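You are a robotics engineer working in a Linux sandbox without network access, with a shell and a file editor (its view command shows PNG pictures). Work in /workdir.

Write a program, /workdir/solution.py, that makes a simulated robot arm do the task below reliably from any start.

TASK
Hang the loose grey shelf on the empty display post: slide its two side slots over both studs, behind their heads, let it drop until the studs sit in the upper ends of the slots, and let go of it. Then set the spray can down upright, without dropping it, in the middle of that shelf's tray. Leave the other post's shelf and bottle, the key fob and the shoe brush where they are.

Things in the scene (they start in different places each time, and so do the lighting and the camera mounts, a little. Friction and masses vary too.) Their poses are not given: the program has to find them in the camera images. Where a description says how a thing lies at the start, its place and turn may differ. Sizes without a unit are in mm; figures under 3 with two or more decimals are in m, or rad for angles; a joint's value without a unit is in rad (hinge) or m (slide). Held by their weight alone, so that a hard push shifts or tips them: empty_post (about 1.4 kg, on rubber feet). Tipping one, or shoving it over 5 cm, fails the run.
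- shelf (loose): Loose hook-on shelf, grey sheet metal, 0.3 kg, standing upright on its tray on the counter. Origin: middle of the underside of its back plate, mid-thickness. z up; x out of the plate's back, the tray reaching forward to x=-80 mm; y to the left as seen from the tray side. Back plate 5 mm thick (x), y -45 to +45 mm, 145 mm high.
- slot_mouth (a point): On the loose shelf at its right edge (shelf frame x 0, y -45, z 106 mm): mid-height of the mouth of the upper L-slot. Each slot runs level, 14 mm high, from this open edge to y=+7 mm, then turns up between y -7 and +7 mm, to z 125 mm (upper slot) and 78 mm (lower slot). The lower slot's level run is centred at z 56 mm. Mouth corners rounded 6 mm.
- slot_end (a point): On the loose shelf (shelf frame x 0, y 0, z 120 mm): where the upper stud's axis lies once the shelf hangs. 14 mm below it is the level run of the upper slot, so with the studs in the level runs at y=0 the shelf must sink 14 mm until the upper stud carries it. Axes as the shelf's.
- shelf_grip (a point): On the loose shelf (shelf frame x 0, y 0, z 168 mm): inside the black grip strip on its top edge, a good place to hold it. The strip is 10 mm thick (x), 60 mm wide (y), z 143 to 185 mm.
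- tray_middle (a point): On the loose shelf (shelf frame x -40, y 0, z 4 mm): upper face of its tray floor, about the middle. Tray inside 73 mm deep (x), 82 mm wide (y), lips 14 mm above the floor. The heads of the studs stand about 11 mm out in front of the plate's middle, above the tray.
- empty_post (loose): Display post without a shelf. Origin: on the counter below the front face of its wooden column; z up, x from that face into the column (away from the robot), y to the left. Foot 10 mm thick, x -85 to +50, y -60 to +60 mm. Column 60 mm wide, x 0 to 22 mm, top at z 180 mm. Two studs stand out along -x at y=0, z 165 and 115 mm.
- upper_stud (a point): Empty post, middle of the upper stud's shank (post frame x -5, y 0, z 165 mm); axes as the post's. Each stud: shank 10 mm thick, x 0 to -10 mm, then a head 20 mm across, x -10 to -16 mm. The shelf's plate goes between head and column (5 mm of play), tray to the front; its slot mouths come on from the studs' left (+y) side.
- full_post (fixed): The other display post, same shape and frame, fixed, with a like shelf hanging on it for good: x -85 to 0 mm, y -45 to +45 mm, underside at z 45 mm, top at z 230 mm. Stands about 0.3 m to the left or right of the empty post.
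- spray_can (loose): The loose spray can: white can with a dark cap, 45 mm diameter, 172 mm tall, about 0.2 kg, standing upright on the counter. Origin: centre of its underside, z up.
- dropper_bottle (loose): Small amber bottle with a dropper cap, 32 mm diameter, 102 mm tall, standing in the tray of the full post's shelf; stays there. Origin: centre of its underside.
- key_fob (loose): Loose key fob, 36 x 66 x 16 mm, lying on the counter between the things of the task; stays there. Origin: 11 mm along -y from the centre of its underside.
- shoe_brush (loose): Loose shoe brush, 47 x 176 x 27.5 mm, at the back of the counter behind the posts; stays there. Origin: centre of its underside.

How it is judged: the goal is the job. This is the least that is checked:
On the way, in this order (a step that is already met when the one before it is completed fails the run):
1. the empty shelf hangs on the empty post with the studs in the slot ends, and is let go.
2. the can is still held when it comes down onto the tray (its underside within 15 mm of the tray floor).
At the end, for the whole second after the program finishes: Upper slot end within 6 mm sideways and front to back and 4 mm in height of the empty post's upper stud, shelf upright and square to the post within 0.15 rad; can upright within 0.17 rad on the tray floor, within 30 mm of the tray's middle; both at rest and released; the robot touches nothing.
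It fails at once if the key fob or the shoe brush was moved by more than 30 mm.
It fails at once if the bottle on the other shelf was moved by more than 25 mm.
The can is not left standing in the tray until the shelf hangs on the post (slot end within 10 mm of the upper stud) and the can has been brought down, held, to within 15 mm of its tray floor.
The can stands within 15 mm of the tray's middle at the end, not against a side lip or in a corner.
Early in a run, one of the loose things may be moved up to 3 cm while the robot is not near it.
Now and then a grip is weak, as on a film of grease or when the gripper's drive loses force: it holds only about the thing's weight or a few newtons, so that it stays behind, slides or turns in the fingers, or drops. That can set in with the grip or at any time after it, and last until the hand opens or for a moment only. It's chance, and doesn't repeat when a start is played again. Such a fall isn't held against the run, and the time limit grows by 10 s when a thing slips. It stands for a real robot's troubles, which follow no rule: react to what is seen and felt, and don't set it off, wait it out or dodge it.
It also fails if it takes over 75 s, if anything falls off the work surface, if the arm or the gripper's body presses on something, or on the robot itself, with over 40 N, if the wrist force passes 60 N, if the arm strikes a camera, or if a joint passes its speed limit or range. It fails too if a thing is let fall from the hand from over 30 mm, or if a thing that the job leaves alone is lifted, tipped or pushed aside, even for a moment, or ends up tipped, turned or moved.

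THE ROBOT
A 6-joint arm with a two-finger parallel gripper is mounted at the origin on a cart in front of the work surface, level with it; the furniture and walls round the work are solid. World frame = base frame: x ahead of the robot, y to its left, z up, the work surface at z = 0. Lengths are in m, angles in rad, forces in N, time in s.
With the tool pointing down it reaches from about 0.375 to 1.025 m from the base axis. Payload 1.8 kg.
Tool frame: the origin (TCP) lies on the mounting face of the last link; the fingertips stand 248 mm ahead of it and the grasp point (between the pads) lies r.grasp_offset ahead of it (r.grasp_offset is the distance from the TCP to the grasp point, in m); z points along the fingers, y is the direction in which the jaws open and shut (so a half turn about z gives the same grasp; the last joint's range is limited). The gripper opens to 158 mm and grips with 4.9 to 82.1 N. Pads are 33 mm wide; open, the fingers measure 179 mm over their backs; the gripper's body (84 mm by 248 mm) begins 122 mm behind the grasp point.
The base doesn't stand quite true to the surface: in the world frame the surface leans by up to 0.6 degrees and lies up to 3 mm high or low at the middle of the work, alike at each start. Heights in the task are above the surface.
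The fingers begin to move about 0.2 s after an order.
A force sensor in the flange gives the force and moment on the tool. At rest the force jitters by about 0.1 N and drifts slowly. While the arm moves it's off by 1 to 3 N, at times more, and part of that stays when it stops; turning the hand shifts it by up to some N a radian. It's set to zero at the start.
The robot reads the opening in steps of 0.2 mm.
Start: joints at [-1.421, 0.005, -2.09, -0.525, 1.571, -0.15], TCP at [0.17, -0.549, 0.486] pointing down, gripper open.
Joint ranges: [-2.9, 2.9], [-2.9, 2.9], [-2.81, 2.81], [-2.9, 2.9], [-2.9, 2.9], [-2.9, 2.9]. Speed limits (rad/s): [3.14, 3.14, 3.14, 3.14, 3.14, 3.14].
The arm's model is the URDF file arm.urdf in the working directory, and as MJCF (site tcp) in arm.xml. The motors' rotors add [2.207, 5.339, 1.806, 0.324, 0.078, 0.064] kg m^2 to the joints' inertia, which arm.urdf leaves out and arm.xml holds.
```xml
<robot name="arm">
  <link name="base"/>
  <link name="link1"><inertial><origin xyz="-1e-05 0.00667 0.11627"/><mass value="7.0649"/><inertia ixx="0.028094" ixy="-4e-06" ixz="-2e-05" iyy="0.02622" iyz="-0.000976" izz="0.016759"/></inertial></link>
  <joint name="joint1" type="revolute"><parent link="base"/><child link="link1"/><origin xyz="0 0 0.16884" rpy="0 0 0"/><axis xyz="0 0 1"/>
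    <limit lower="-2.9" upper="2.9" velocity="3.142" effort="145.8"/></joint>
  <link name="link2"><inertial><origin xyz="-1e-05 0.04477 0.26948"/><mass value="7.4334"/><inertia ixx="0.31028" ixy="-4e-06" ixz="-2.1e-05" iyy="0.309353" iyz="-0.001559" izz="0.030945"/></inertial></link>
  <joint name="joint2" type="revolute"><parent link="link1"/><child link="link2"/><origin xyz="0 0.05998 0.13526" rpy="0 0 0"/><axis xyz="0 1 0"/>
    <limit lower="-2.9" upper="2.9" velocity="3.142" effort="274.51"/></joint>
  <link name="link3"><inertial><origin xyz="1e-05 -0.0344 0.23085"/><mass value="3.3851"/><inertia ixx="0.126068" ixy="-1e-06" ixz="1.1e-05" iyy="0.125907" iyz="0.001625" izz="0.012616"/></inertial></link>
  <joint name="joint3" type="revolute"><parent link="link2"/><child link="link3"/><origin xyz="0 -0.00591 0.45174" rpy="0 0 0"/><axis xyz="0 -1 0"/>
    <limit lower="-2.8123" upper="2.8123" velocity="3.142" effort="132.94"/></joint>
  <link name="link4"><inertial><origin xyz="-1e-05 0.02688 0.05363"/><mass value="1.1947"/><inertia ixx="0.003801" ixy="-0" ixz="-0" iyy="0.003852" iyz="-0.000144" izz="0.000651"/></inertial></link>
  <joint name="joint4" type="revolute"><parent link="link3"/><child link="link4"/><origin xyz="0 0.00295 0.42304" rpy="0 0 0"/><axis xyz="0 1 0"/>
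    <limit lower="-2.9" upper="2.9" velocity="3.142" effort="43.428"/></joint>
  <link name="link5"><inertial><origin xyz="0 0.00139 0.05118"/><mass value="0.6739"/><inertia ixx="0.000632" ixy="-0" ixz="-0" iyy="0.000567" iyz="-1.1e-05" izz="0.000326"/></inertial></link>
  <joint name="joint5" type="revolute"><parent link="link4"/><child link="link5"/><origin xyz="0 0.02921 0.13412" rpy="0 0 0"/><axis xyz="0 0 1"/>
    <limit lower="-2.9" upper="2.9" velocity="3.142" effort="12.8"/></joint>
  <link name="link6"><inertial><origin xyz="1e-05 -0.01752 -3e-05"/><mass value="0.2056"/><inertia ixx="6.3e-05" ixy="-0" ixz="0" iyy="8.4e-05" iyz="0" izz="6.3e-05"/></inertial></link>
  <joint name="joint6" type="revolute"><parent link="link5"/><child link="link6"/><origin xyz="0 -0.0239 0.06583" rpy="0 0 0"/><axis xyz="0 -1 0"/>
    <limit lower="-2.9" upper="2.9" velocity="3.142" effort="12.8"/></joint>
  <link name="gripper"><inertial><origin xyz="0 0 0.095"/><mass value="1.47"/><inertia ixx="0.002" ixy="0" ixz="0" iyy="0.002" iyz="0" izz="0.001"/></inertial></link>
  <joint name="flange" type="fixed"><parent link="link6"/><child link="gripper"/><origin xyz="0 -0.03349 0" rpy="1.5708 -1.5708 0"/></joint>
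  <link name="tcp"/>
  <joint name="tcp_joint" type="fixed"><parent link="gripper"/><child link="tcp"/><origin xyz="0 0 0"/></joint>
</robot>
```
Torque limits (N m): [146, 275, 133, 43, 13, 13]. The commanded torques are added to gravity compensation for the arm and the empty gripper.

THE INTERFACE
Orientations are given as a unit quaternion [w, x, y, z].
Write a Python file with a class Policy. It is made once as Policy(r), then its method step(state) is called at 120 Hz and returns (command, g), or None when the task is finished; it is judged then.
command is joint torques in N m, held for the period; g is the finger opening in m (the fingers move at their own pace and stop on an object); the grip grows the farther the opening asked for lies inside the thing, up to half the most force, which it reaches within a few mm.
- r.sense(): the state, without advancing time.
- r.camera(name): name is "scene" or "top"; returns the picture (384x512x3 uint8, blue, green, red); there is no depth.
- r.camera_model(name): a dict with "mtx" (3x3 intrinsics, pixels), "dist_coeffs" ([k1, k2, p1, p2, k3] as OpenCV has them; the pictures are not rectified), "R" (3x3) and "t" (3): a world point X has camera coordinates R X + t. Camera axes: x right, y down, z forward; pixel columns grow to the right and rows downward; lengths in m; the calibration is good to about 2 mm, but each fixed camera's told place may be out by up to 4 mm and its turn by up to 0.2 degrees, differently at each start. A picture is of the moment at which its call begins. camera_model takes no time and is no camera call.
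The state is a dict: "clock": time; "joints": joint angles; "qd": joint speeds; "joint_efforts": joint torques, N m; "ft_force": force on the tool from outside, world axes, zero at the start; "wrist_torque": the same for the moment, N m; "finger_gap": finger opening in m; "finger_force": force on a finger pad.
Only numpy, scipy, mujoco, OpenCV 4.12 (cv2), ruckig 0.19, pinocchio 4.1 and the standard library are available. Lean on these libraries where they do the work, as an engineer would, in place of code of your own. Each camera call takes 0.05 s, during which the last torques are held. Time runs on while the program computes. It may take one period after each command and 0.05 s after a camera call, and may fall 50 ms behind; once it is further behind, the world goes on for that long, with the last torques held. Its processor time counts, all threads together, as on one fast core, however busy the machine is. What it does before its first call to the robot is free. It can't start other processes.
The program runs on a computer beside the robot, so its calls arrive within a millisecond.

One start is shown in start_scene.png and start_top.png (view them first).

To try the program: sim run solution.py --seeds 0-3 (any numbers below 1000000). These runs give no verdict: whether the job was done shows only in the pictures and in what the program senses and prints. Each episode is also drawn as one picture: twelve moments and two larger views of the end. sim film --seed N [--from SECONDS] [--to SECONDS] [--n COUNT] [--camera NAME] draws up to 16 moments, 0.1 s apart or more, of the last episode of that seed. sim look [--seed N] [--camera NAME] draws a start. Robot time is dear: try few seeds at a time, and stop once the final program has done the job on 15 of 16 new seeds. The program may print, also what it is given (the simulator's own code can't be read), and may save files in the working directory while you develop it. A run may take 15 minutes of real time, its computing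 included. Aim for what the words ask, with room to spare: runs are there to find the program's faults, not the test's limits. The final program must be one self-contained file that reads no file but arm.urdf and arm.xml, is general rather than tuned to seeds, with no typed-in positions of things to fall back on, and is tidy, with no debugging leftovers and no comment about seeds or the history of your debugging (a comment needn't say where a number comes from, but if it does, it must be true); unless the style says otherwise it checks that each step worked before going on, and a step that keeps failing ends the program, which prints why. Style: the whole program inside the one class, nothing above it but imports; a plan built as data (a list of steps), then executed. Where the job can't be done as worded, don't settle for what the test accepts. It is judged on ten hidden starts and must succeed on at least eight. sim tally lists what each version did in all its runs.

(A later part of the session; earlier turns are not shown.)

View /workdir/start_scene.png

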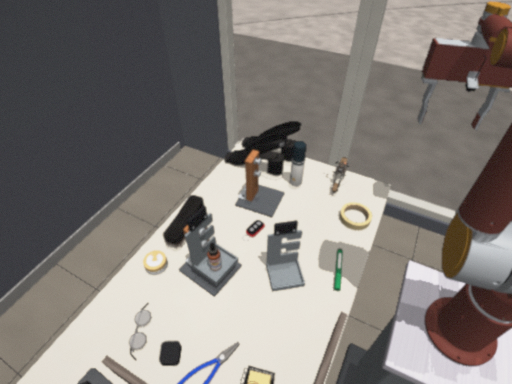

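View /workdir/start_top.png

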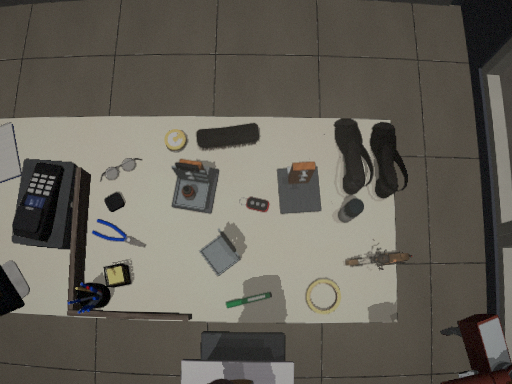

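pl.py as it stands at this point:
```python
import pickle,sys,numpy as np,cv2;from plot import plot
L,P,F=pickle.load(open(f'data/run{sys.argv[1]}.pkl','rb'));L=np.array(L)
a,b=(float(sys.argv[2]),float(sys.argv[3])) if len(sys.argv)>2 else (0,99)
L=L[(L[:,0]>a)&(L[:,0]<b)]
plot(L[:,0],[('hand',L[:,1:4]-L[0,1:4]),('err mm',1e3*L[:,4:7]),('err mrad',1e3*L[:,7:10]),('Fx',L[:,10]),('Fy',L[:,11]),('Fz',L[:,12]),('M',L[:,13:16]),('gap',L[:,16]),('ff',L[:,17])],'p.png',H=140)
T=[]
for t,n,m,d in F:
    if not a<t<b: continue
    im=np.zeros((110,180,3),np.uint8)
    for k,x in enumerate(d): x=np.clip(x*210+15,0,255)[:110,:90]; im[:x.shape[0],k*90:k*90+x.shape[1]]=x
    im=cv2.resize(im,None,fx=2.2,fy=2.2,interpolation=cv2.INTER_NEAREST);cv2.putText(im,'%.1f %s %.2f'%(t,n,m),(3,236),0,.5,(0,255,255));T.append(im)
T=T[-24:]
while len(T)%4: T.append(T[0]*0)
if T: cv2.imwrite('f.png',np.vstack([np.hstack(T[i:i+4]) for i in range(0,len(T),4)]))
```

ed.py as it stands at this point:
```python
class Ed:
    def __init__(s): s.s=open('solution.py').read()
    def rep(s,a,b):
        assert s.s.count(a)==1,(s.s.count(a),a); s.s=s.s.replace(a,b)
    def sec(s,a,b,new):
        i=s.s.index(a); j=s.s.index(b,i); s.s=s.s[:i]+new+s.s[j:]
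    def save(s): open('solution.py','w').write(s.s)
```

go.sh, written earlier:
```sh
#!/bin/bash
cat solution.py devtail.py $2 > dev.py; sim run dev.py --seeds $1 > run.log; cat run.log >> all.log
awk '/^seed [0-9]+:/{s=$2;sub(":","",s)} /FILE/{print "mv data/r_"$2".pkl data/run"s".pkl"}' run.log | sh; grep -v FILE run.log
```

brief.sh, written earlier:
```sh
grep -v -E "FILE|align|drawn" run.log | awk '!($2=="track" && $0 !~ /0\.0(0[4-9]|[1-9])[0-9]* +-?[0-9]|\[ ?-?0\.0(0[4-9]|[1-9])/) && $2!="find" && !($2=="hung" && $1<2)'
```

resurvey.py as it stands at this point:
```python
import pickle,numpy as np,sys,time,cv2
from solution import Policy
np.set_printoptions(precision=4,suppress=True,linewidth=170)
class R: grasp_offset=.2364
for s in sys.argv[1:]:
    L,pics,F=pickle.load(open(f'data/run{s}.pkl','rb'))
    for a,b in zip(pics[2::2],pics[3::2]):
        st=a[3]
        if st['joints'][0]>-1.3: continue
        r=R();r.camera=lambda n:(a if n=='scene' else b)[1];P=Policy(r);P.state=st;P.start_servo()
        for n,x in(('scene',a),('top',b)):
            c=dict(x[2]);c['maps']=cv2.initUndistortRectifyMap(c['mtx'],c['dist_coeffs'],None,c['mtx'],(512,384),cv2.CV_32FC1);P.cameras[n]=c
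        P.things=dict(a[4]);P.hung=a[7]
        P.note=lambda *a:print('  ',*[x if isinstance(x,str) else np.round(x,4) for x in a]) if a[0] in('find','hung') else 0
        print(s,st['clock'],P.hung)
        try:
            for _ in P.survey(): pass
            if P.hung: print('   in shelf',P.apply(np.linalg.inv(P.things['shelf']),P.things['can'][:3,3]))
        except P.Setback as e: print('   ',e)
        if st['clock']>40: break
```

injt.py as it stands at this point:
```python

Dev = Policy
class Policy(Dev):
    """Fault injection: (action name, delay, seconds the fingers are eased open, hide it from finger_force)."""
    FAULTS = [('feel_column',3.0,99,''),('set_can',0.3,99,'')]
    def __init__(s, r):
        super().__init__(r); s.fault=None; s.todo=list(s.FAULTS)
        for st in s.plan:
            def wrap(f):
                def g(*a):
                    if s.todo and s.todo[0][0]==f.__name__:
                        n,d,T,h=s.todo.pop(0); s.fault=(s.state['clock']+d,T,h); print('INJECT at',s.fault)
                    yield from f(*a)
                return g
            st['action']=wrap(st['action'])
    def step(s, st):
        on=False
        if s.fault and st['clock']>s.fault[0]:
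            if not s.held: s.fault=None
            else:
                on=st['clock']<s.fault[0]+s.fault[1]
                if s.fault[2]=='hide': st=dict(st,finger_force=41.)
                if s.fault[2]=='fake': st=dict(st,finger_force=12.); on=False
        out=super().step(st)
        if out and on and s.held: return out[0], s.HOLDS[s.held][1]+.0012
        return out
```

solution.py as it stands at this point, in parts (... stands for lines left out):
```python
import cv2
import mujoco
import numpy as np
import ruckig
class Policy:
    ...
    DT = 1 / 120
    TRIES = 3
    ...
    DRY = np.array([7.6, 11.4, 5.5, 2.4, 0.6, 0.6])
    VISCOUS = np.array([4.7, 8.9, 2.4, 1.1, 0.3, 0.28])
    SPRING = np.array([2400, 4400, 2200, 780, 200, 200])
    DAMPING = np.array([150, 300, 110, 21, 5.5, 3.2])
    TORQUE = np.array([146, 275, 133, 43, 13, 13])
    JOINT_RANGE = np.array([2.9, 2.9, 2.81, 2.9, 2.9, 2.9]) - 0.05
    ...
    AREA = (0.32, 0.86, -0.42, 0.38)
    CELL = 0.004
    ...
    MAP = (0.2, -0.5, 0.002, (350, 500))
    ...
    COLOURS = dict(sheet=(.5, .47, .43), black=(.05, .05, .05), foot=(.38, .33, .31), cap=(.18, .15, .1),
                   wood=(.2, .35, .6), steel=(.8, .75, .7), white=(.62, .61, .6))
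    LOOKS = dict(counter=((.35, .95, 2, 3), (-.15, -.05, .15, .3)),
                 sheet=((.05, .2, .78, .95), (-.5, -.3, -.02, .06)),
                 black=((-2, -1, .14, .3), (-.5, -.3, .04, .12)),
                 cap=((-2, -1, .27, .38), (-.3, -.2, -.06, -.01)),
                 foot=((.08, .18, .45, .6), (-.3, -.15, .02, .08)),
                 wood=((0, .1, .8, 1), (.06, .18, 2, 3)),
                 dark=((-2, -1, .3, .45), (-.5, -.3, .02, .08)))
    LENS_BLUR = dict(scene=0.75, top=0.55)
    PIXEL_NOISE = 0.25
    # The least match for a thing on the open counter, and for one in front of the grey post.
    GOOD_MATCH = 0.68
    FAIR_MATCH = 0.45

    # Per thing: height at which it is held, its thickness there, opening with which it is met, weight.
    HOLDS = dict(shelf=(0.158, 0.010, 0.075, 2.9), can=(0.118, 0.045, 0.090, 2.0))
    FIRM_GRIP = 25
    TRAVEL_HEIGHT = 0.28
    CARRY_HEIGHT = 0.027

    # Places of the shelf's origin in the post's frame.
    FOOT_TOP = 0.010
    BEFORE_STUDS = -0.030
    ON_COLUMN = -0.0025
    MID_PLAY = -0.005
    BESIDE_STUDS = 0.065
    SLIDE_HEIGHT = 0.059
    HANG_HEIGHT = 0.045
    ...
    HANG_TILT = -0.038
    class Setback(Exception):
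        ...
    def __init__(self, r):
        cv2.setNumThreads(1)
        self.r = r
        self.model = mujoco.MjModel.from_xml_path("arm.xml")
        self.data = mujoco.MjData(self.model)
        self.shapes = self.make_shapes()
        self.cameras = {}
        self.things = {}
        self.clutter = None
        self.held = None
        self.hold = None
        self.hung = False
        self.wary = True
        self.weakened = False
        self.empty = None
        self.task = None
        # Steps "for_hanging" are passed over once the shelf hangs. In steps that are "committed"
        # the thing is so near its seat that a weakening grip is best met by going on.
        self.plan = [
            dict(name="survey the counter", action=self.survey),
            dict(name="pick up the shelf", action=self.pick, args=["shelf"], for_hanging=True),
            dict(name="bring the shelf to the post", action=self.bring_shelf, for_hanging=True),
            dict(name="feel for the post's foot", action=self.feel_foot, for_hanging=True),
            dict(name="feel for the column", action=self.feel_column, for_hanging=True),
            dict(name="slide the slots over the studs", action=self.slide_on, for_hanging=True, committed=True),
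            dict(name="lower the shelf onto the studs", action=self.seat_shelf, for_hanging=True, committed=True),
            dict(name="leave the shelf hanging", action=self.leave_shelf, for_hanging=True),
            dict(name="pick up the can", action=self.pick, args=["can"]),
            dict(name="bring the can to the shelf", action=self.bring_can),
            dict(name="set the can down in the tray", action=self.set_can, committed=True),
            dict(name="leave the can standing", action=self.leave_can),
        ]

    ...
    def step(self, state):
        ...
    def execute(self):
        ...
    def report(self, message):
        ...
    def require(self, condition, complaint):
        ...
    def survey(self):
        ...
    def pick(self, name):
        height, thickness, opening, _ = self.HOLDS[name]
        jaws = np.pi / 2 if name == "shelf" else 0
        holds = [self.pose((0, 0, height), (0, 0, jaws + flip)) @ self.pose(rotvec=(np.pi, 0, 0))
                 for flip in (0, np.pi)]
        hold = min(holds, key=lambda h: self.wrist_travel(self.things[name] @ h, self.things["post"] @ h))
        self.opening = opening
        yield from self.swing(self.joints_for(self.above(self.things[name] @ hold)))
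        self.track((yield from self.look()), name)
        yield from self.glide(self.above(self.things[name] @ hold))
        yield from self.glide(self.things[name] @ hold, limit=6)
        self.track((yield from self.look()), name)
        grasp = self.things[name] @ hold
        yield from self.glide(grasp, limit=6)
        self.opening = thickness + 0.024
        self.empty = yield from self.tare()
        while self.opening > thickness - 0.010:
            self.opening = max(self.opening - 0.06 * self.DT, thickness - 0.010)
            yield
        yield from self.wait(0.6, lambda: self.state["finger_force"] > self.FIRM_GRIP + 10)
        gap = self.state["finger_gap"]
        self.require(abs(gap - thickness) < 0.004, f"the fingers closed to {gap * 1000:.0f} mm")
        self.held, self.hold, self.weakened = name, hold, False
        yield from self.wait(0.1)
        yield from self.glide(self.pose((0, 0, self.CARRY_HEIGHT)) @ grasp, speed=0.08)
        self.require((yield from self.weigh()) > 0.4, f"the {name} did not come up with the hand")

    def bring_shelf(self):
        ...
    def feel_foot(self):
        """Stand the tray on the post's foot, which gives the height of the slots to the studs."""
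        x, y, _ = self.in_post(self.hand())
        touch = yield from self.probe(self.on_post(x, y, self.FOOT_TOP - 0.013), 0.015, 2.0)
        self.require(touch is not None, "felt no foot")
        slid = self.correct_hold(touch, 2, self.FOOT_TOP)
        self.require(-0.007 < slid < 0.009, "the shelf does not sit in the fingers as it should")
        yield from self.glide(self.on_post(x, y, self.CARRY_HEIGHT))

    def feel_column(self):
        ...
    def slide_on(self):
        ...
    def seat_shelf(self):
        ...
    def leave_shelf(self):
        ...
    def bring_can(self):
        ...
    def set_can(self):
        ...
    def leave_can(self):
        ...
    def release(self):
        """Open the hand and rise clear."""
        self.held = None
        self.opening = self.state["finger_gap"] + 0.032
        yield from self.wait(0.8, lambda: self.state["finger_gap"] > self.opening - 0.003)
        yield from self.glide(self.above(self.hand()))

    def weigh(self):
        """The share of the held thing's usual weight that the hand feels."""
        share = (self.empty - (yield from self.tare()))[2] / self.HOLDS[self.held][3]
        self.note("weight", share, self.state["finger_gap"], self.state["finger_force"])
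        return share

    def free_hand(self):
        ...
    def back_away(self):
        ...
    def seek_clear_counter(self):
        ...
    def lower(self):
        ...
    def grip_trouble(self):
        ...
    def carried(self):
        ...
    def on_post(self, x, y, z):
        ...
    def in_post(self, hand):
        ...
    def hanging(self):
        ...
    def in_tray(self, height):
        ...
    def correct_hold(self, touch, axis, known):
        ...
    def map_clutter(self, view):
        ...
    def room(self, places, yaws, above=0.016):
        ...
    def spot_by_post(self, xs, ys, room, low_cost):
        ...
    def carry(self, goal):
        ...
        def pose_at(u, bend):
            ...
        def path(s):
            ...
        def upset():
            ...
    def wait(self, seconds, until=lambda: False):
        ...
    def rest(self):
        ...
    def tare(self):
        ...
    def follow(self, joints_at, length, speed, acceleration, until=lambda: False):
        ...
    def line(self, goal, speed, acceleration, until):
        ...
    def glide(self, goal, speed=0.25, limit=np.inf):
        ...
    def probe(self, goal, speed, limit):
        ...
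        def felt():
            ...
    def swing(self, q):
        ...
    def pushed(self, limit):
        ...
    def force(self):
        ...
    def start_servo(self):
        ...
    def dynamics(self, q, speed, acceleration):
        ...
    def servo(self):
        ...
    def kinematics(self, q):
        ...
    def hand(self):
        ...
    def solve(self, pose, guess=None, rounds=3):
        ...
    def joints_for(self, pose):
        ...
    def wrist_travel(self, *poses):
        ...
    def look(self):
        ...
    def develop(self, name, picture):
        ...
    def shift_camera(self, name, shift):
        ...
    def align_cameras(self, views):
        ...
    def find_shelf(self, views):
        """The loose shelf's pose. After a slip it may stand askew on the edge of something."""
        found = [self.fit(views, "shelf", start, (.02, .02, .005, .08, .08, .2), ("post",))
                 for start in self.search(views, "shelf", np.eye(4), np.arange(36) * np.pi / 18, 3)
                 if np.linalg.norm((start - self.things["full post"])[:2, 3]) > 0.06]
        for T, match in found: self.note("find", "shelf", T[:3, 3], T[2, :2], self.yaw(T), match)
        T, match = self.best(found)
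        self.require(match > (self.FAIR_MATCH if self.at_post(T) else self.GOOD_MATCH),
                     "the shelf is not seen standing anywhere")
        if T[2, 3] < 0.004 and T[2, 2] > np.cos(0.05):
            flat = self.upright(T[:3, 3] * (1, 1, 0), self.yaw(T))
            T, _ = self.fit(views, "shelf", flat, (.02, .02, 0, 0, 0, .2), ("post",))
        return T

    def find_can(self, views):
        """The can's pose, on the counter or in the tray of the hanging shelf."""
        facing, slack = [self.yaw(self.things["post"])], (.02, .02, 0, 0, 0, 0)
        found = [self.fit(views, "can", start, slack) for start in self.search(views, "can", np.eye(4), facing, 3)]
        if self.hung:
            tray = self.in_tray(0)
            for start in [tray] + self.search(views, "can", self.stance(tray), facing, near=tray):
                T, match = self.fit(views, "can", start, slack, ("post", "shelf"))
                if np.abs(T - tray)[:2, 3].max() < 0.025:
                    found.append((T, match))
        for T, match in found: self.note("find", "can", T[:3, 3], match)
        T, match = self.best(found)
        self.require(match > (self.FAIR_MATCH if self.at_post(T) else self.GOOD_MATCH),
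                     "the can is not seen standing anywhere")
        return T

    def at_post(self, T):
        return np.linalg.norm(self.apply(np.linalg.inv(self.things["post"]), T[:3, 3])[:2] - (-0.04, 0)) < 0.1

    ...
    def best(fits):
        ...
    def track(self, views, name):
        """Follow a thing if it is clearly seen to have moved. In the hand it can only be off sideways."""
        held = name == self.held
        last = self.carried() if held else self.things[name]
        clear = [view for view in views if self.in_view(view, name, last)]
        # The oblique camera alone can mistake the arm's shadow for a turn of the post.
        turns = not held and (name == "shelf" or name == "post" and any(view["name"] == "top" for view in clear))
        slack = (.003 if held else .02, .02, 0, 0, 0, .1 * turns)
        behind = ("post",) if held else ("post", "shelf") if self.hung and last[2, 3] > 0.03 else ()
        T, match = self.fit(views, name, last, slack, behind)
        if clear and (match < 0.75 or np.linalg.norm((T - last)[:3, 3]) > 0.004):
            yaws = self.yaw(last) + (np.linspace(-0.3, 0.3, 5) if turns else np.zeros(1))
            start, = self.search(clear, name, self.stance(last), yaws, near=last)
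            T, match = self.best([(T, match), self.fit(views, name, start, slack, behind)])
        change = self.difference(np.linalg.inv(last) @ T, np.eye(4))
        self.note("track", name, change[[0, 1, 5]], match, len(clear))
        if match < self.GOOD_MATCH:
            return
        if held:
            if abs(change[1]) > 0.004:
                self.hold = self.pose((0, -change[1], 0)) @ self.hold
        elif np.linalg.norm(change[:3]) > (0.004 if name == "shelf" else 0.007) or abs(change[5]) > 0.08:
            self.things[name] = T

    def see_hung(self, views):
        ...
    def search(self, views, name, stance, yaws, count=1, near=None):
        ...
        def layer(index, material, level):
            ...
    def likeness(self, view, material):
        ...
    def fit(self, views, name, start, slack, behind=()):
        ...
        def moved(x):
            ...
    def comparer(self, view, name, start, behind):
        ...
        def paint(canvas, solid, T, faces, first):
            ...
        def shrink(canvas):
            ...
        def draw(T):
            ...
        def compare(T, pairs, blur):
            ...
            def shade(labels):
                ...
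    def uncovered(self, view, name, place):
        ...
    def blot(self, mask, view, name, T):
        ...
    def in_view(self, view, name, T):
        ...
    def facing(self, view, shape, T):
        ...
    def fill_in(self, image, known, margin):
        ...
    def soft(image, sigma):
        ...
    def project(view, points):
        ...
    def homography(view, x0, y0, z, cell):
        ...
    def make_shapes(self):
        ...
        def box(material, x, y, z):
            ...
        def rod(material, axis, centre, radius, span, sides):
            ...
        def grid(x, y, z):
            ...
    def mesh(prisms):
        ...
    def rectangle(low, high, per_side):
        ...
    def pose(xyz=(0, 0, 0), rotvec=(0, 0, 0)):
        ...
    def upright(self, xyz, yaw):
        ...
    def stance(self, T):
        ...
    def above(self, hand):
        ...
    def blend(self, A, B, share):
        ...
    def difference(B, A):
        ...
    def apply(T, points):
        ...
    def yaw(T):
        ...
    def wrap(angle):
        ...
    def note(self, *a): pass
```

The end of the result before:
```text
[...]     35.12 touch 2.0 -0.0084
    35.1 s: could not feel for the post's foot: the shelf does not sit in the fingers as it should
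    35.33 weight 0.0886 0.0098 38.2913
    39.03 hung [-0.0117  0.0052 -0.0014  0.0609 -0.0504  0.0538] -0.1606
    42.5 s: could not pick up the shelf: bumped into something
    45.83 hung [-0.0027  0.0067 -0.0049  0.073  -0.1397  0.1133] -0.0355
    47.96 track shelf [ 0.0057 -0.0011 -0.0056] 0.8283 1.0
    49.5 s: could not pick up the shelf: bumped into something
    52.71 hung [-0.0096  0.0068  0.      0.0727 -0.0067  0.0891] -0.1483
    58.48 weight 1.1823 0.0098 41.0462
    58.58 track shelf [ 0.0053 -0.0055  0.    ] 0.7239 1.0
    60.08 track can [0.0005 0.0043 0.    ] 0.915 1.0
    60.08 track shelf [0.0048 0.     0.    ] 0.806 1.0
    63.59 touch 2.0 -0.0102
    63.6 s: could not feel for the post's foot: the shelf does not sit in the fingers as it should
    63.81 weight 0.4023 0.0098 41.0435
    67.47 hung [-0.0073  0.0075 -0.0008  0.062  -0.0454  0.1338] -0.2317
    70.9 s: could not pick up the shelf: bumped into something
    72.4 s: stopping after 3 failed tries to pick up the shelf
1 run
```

```bash
cd /workdir; grep -E "find shelf|spot|carry" run.log; python pl.py 9 15 54; sim film --seed 9 --from 17 --to 50 --n 16
```

View /workdir/p.png

```bash
cd /workdir; python pl.py 9 23 40; cp $(ls -t pics/part* | head -1) z1.png
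```

View /workdir/f.png

View /workdir/z1.png

```text
    0.59 find shelf [ 0.4785  0.1099 -0.0023] [-0.0114 -0.008 ] -2.974 0.8388
    7.13 spot [-0.07    0.1171  0.027 ] 0.0695 0.012
    7.13 carry 0.0596 0.0 0.0 -3.2017
    10.34 spot [-0.05   0.01   0.027] 0.0168 0.03
    10.34 carry 0.0168 0.0 0.0 0.0067
    14.53 carry 0.0144 0.0 0.0 -0.0003
    23.36 find shelf [ 0.6362 -0.0309  0.0036] [0.0322 0.0288] -2.9795 -0.191
    23.36 find shelf [ 0.6438 -0.0506 -0.0022] [-0.014  -0.1518] 0.1025 0.5852
    29.55 spot [-0.08    0.0186  0.027 ] 0.046 0.022
    29.55 carry 0.0172 0.0 0.0 0.0163
    31.73 spot [-0.05   0.01   0.027] 0.0168 0.03
    31.73 carry 0.0168 0.03 0.0 -0.0006
    39.03 find shelf [ 0.6251 -0.0986  0.003 ] [-0.0153  0.036 ] 0.1792 0.5926
    45.83 find shelf [ 0.6242 -0.0986  0.0051] [0.0265 0.0309] 0.1771 0.6359
    52.71 find shelf [ 0.6269 -0.0973  0.0034] [-0.0017  0.0243] 0.166 0.5434
    58.58 spot [-0.08    0.0076  0.027 ] 0.046 0.0336
    58.58 carry 0.014 0.0272 0.0 -0.0451
    60.08 spot [-0.05   0.01   0.027] 0.0168 0.03
    60.08 carry 0.0168 0.03 0.0 0.0002
    67.47 find shelf [ 0.6262 -0.1034  0.0032] [-0.0136  0.0263] 0.1821 0.5644
picture: /workdir/pics/part_12_9.png
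```

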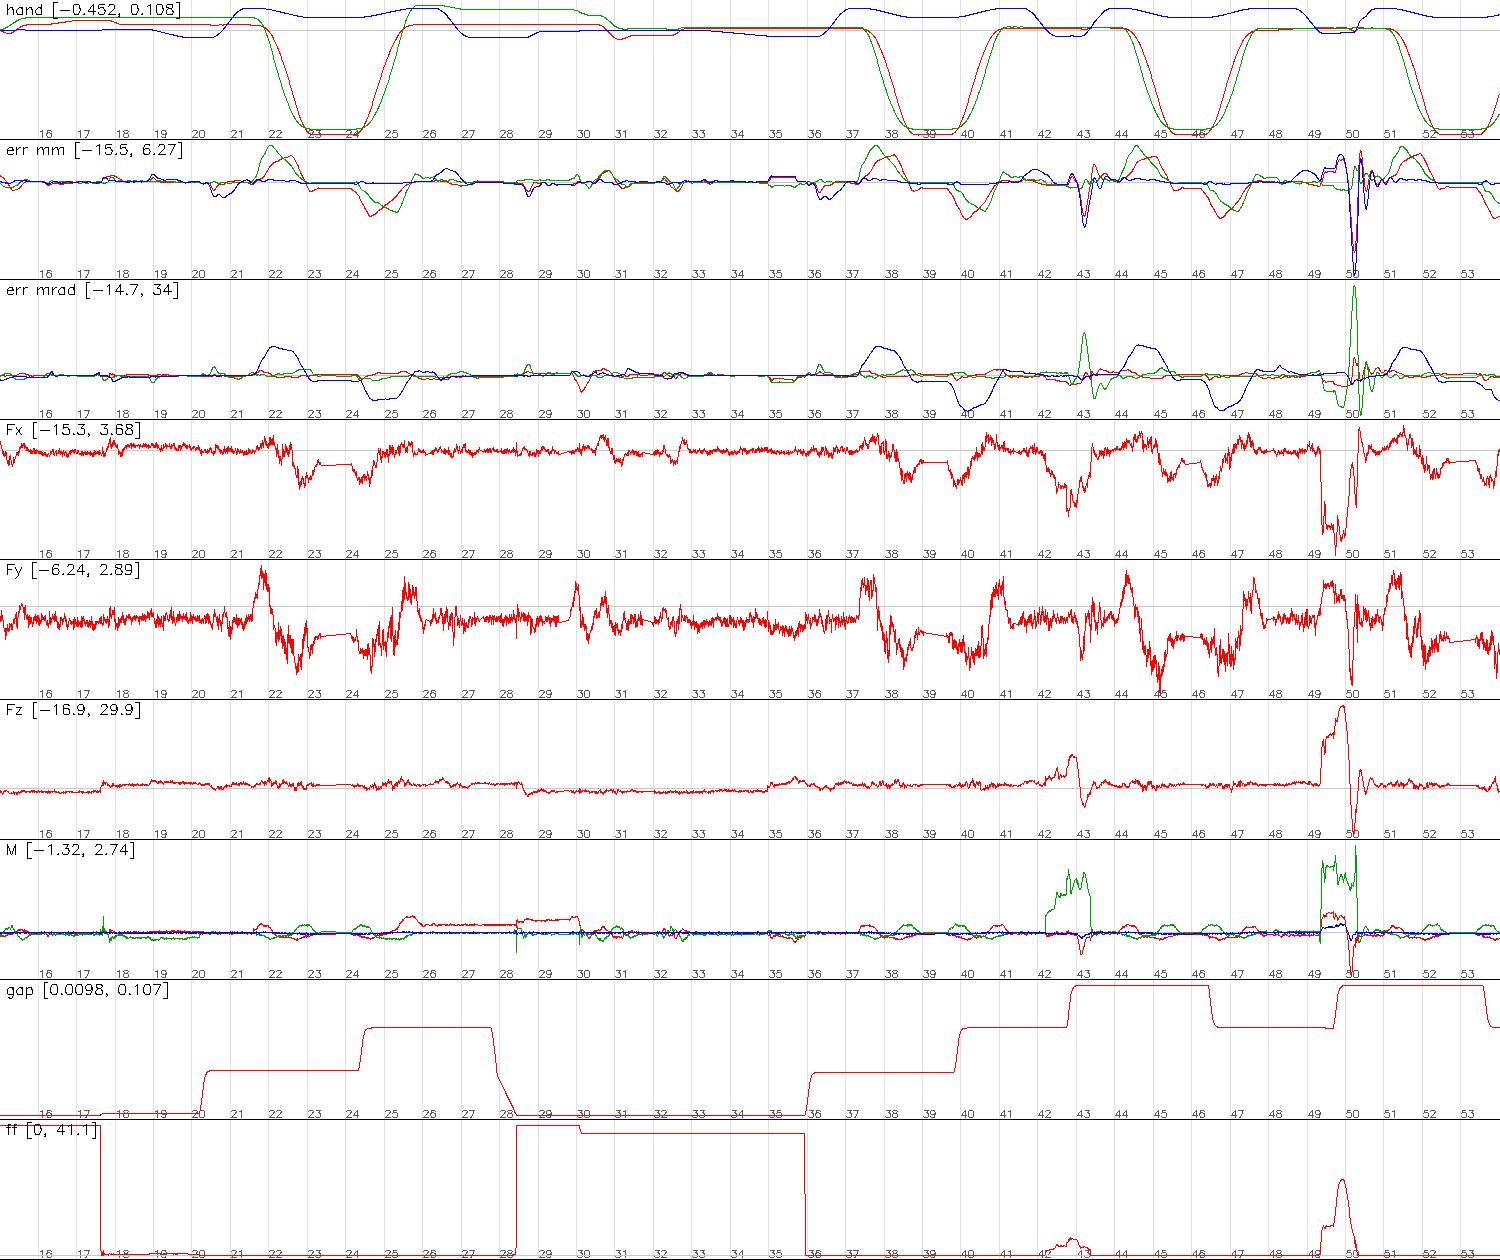

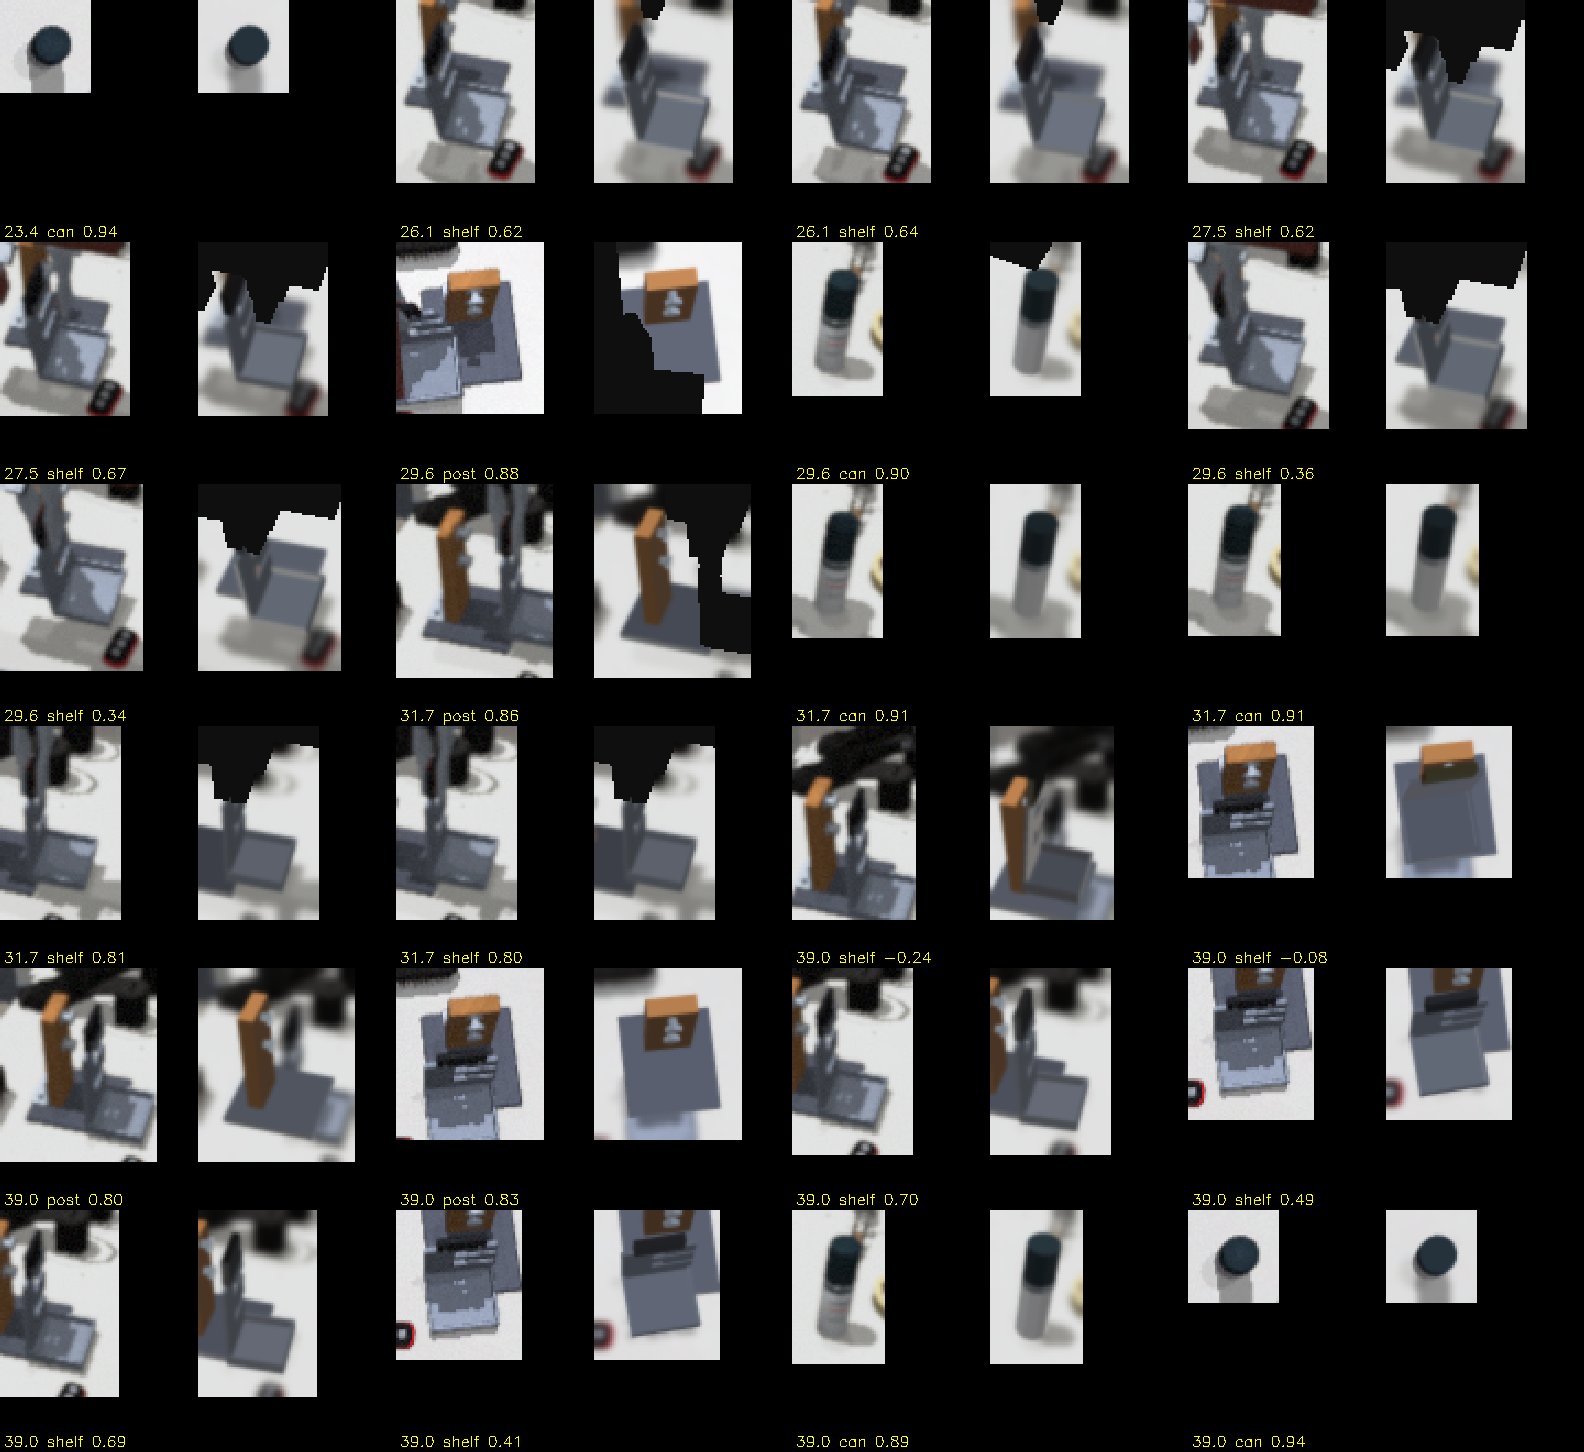

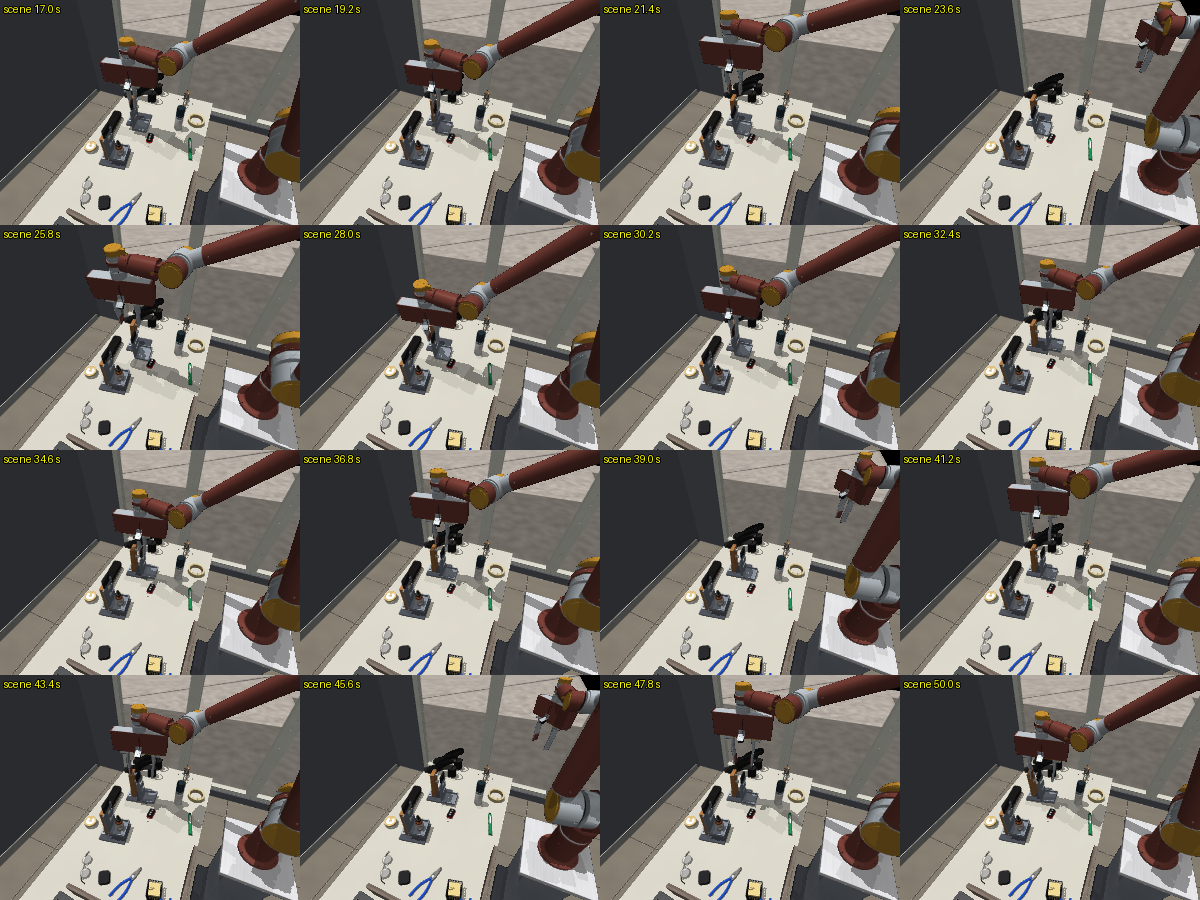

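```bash
cd /workdir; python - <<'E'
from ed import Ed
e=Ed()
e.rep('''    # Per thing: height at which it is held, its thickness there, opening with which it is met, weight.
    HOLDS = dict(shelf=(0.158, 0.010, 0.075, 2.9), can=(0.118, 0.045, 0.090, 2.0))
''','''    # Per thing: the height at which it is held, its thickness there, and its usual weight.
    HOLDS = dict(shelf=(0.161, 0.010, 2.9), can=(0.118, 0.045, 2.0))
    # How much wider than the thing the fingers open: in the open, and next to the post.
    WIDE, NARROW = 0.065, 0.022
''')
e.rep("self.HOLDS[self.held][3]","self.HOLDS[self.held][2]")
e.rep("height, thickness, opening, _ = self.HOLDS[name]","height, thickness, _ = self.HOLDS[name]\n        cramped = self.at_post(self.things[name])")
e.rep("        self.opening = opening\n","        self.loose = thickness + self.NARROW\n        self.opening = self.loose if cramped else thickness + self.WIDE\n")
e.rep("yield from self.glide(self.things[name] @ hold, limit=6)","yield from self.glide(self.things[name] @ hold, speed=0.05 if cramped else 0.15, limit=4)")
e.rep("        yield from self.glide(grasp, limit=6)\n        self.opening = thickness + 0.024\n","        yield from self.glide(grasp, speed=0.05, limit=4)\n        self.opening = self.loose\n")
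e.rep('''self.opening = self.state["finger_gap"] + 0.032''','''self.opening = max(self.opening, self.loose)''')
e.rep("        self.empty = None\n","        self.empty = None\n        self.loose = 0\n")
e.rep("-0.007 < slid < 0.009","abs(slid) < 0.010")
e.sec("        if T[2, 3] < 0.004 and T[2, 2]","    def find_can(",'''        if T[2, 2] > np.cos(0.06):
            T = self.upright(T[:3, 3], self.yaw(T))
        T, _ = self.fit(views, "shelf", self.settled(T), (.02, .02, 0, 0, 0, .2), ("post",))
        return self.settled(T)

    def settled(self, T):
        """A pose of the shelf raised or lowered until its tray rests on the counter or on the post's foot."""
        underside = self.rectangle((-0.080, -0.045), (0.0025, 0.045), 16)
        x, y, z = self.apply(np.linalg.inv(self.things["post"]) @ T, np.c_[underside, np.zeros(64)]).T
        on_foot = (x > -0.081) & (x < 0.046) & (np.abs(y) < 0.056)
        return self.pose((0, 0, np.max(on_foot * self.FOOT_TOP - z))) @ T

''')
e.rep('''behind = ("post",) if held else ("post", "shelf") if self.hung and last[2, 3] > 0.03 else ()''',
'''behind = ("post",) if name == "shelf" else ("post", "shelf") if self.hung and last[2, 3] > 0.03 else ()''')
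e.rep('''np.linalg.norm(self.apply(np.linalg.inv(self.things["post"]), T[:3, 3])[:2] - (-0.04, 0)) < 0.1''','''np.linalg.norm((T - self.things["post"])[:2, 3]) < 0.11''')
e.save()
s=open('resurvey.py').read().replace("        if st['clock']>40: break\n","        print('   shelf',P.things.get('shelf',np.eye(4))[:3,3])\n");open('resurvey.py','w').write(s)
E
OPENBLAS_NUM_THREADS=1 python resurvey.py 9 | grep -E "shelf"
inj(){ sed "s/@F@/$2/" inj.py > injt.py; ./go.sh $1 injt.py >/dev/null; bash brief.sh | grep -v -E " spot| carry"; }
inj 9 "[('feel_column',3.0,99,''),('set_can',0.3,99,'')]"; inj 10 "[('slide_on',2.2,99,'fake'),('bring_can',1.0,99,'fake')]"
```

```text
   find shelf [ 0.4785  0.1099 -0.0023] [-0.0114 -0.008 ] -2.974 0.8388
   shelf [0.4778 0.1098 0.    ]
   find shelf [ 0.6362 -0.0309  0.0036] [0.0322 0.0288] -2.9795 -0.191
   find shelf [ 0.6438 -0.0506 -0.0022] [-0.014  -0.1518] 0.1025 0.5852
   shelf [ 0.6434 -0.0528  0.0075]
   find shelf [ 0.6251 -0.0986  0.003 ] [-0.0153  0.036 ] 0.1792 0.5926
   shelf [ 0.6249 -0.0974  0.01  ]
   find shelf [ 0.6242 -0.0986  0.0051] [0.0265 0.0309] 0.1771 0.6359
   shelf [ 0.6213 -0.0998  0.01  ]
   find shelf [ 0.6269 -0.0973  0.0034] [-0.0017  0.0243] 0.166 0.5434
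   shelf [ 0.6258 -0.0961  0.01  ]
   find shelf [ 0.6262 -0.1034  0.0032] [-0.0136  0.0263] 0.1821 0.5644
   shelf [ 0.6265 -0.1027  0.01  ]
seed 9: stopped at 75.00 s: out of time (75.0 s, 3.01 s of it while the program computed)
  peaks (forces smoothed over 0.04 s; joint_speed as a share of its limit): {'wrist_N': 14.53, 'joint_speed': 0.51}
  printed:
    3.63 track shelf [ 0.0097 -0.0217  0.0074] 0.7867 1.0
    7.76 weight 0.9519 0.0098 40.9099
    11.03 track shelf [0.0009 0.0067 0.    ] 0.8312 1.0
    14.45 touch 2.0 0.0008
    INJECT at (18.05, 99, '')
    18.3 s: could not feel for the column: the grip on the shelf went weak
    19.17 weight -0.0337 0.0112 0.2876
    23.94 hung [-0.0036  0.006  -0.0189  0.0563 -0.0736  0.1954] -0.1121
    31.18 weight 1.0194 0.0098 40.9053
    31.29 track shelf [ 0.0028 -0.0044  0.    ] 0.4174 1.0
    33.41 track can [0.0005 0.0045 0.    ] 0.9124 1.0
    35.99 touch 2.0 0.0026
    40.66 touch 0.0 -0.0012
    43.0 s: could not slide the slots over the studs: the shelf caught on the studs
    44.92 weight 5.612 0.0098 40.9076
    45.7 s: while freeing the hand, the shelf touched something on the way
    49.18 hung [-0.0044  0.0136  0.0053  0.1307  0.0154 -0.0686] 0.2242
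    49.18 track post [-0.0255  0.0335 -0.0092] 0.8091 2.0
    56.51 weight 1.0717 0.0098 41.0506
    58.57 track shelf [0.0017 0.0048 0.    ] 0.7697 1.0
    61.99 touch 2.0 0.0004
    66.82 touch 0.0 -0.001
    70.83 touch 1.0 0.0045
    72.83 seat 0.0
1 run
seed 10: ran (56.04 s, 2.11 s of it while the program computed)
  peaks (forces smoothed over 0.04 s; joint_speed as a share of its limit): {'wrist_N': 4.2, 'joint_speed': 0.67}
  printed:
    7.03 weight 1.206 0.0098 41.024
    7.14 track can [-0.0152  0.0077  0.    ] 0.9354 1.0
    9.60 track shelf [-0.0004  0.0041  0.    ] 0.7313 1.0
    12.56 touch 2.0 0.0021
    17.16 touch 0.0 -0.0004
    INJECT at (19.6917, 99, 'fake')
    21.68 touch 1.0 -0.0004
    23.65 seat -0.0002
    27.01 hung [ 0.0015 -0.0005  0.0013 -0.0035  0.0131  0.0097] 0.8154
    32.99 weight 0.9637 0.0439 31.842
    INJECT at (33.9917, 99, 'fake')
    34.2 s: could not bring the can to the shelf: the grip on the can went weak
    34.39 weight 0.9068 0.0439 12.0
    44.97 weight 1.0258 0.0439 40.8497
    50.74 can touch 0.0017
    54.30 can final [-0.0395  0.003   0.004 ]
    54.3 s: the shelf hangs on the post and the can stands in its tray
1 run
```

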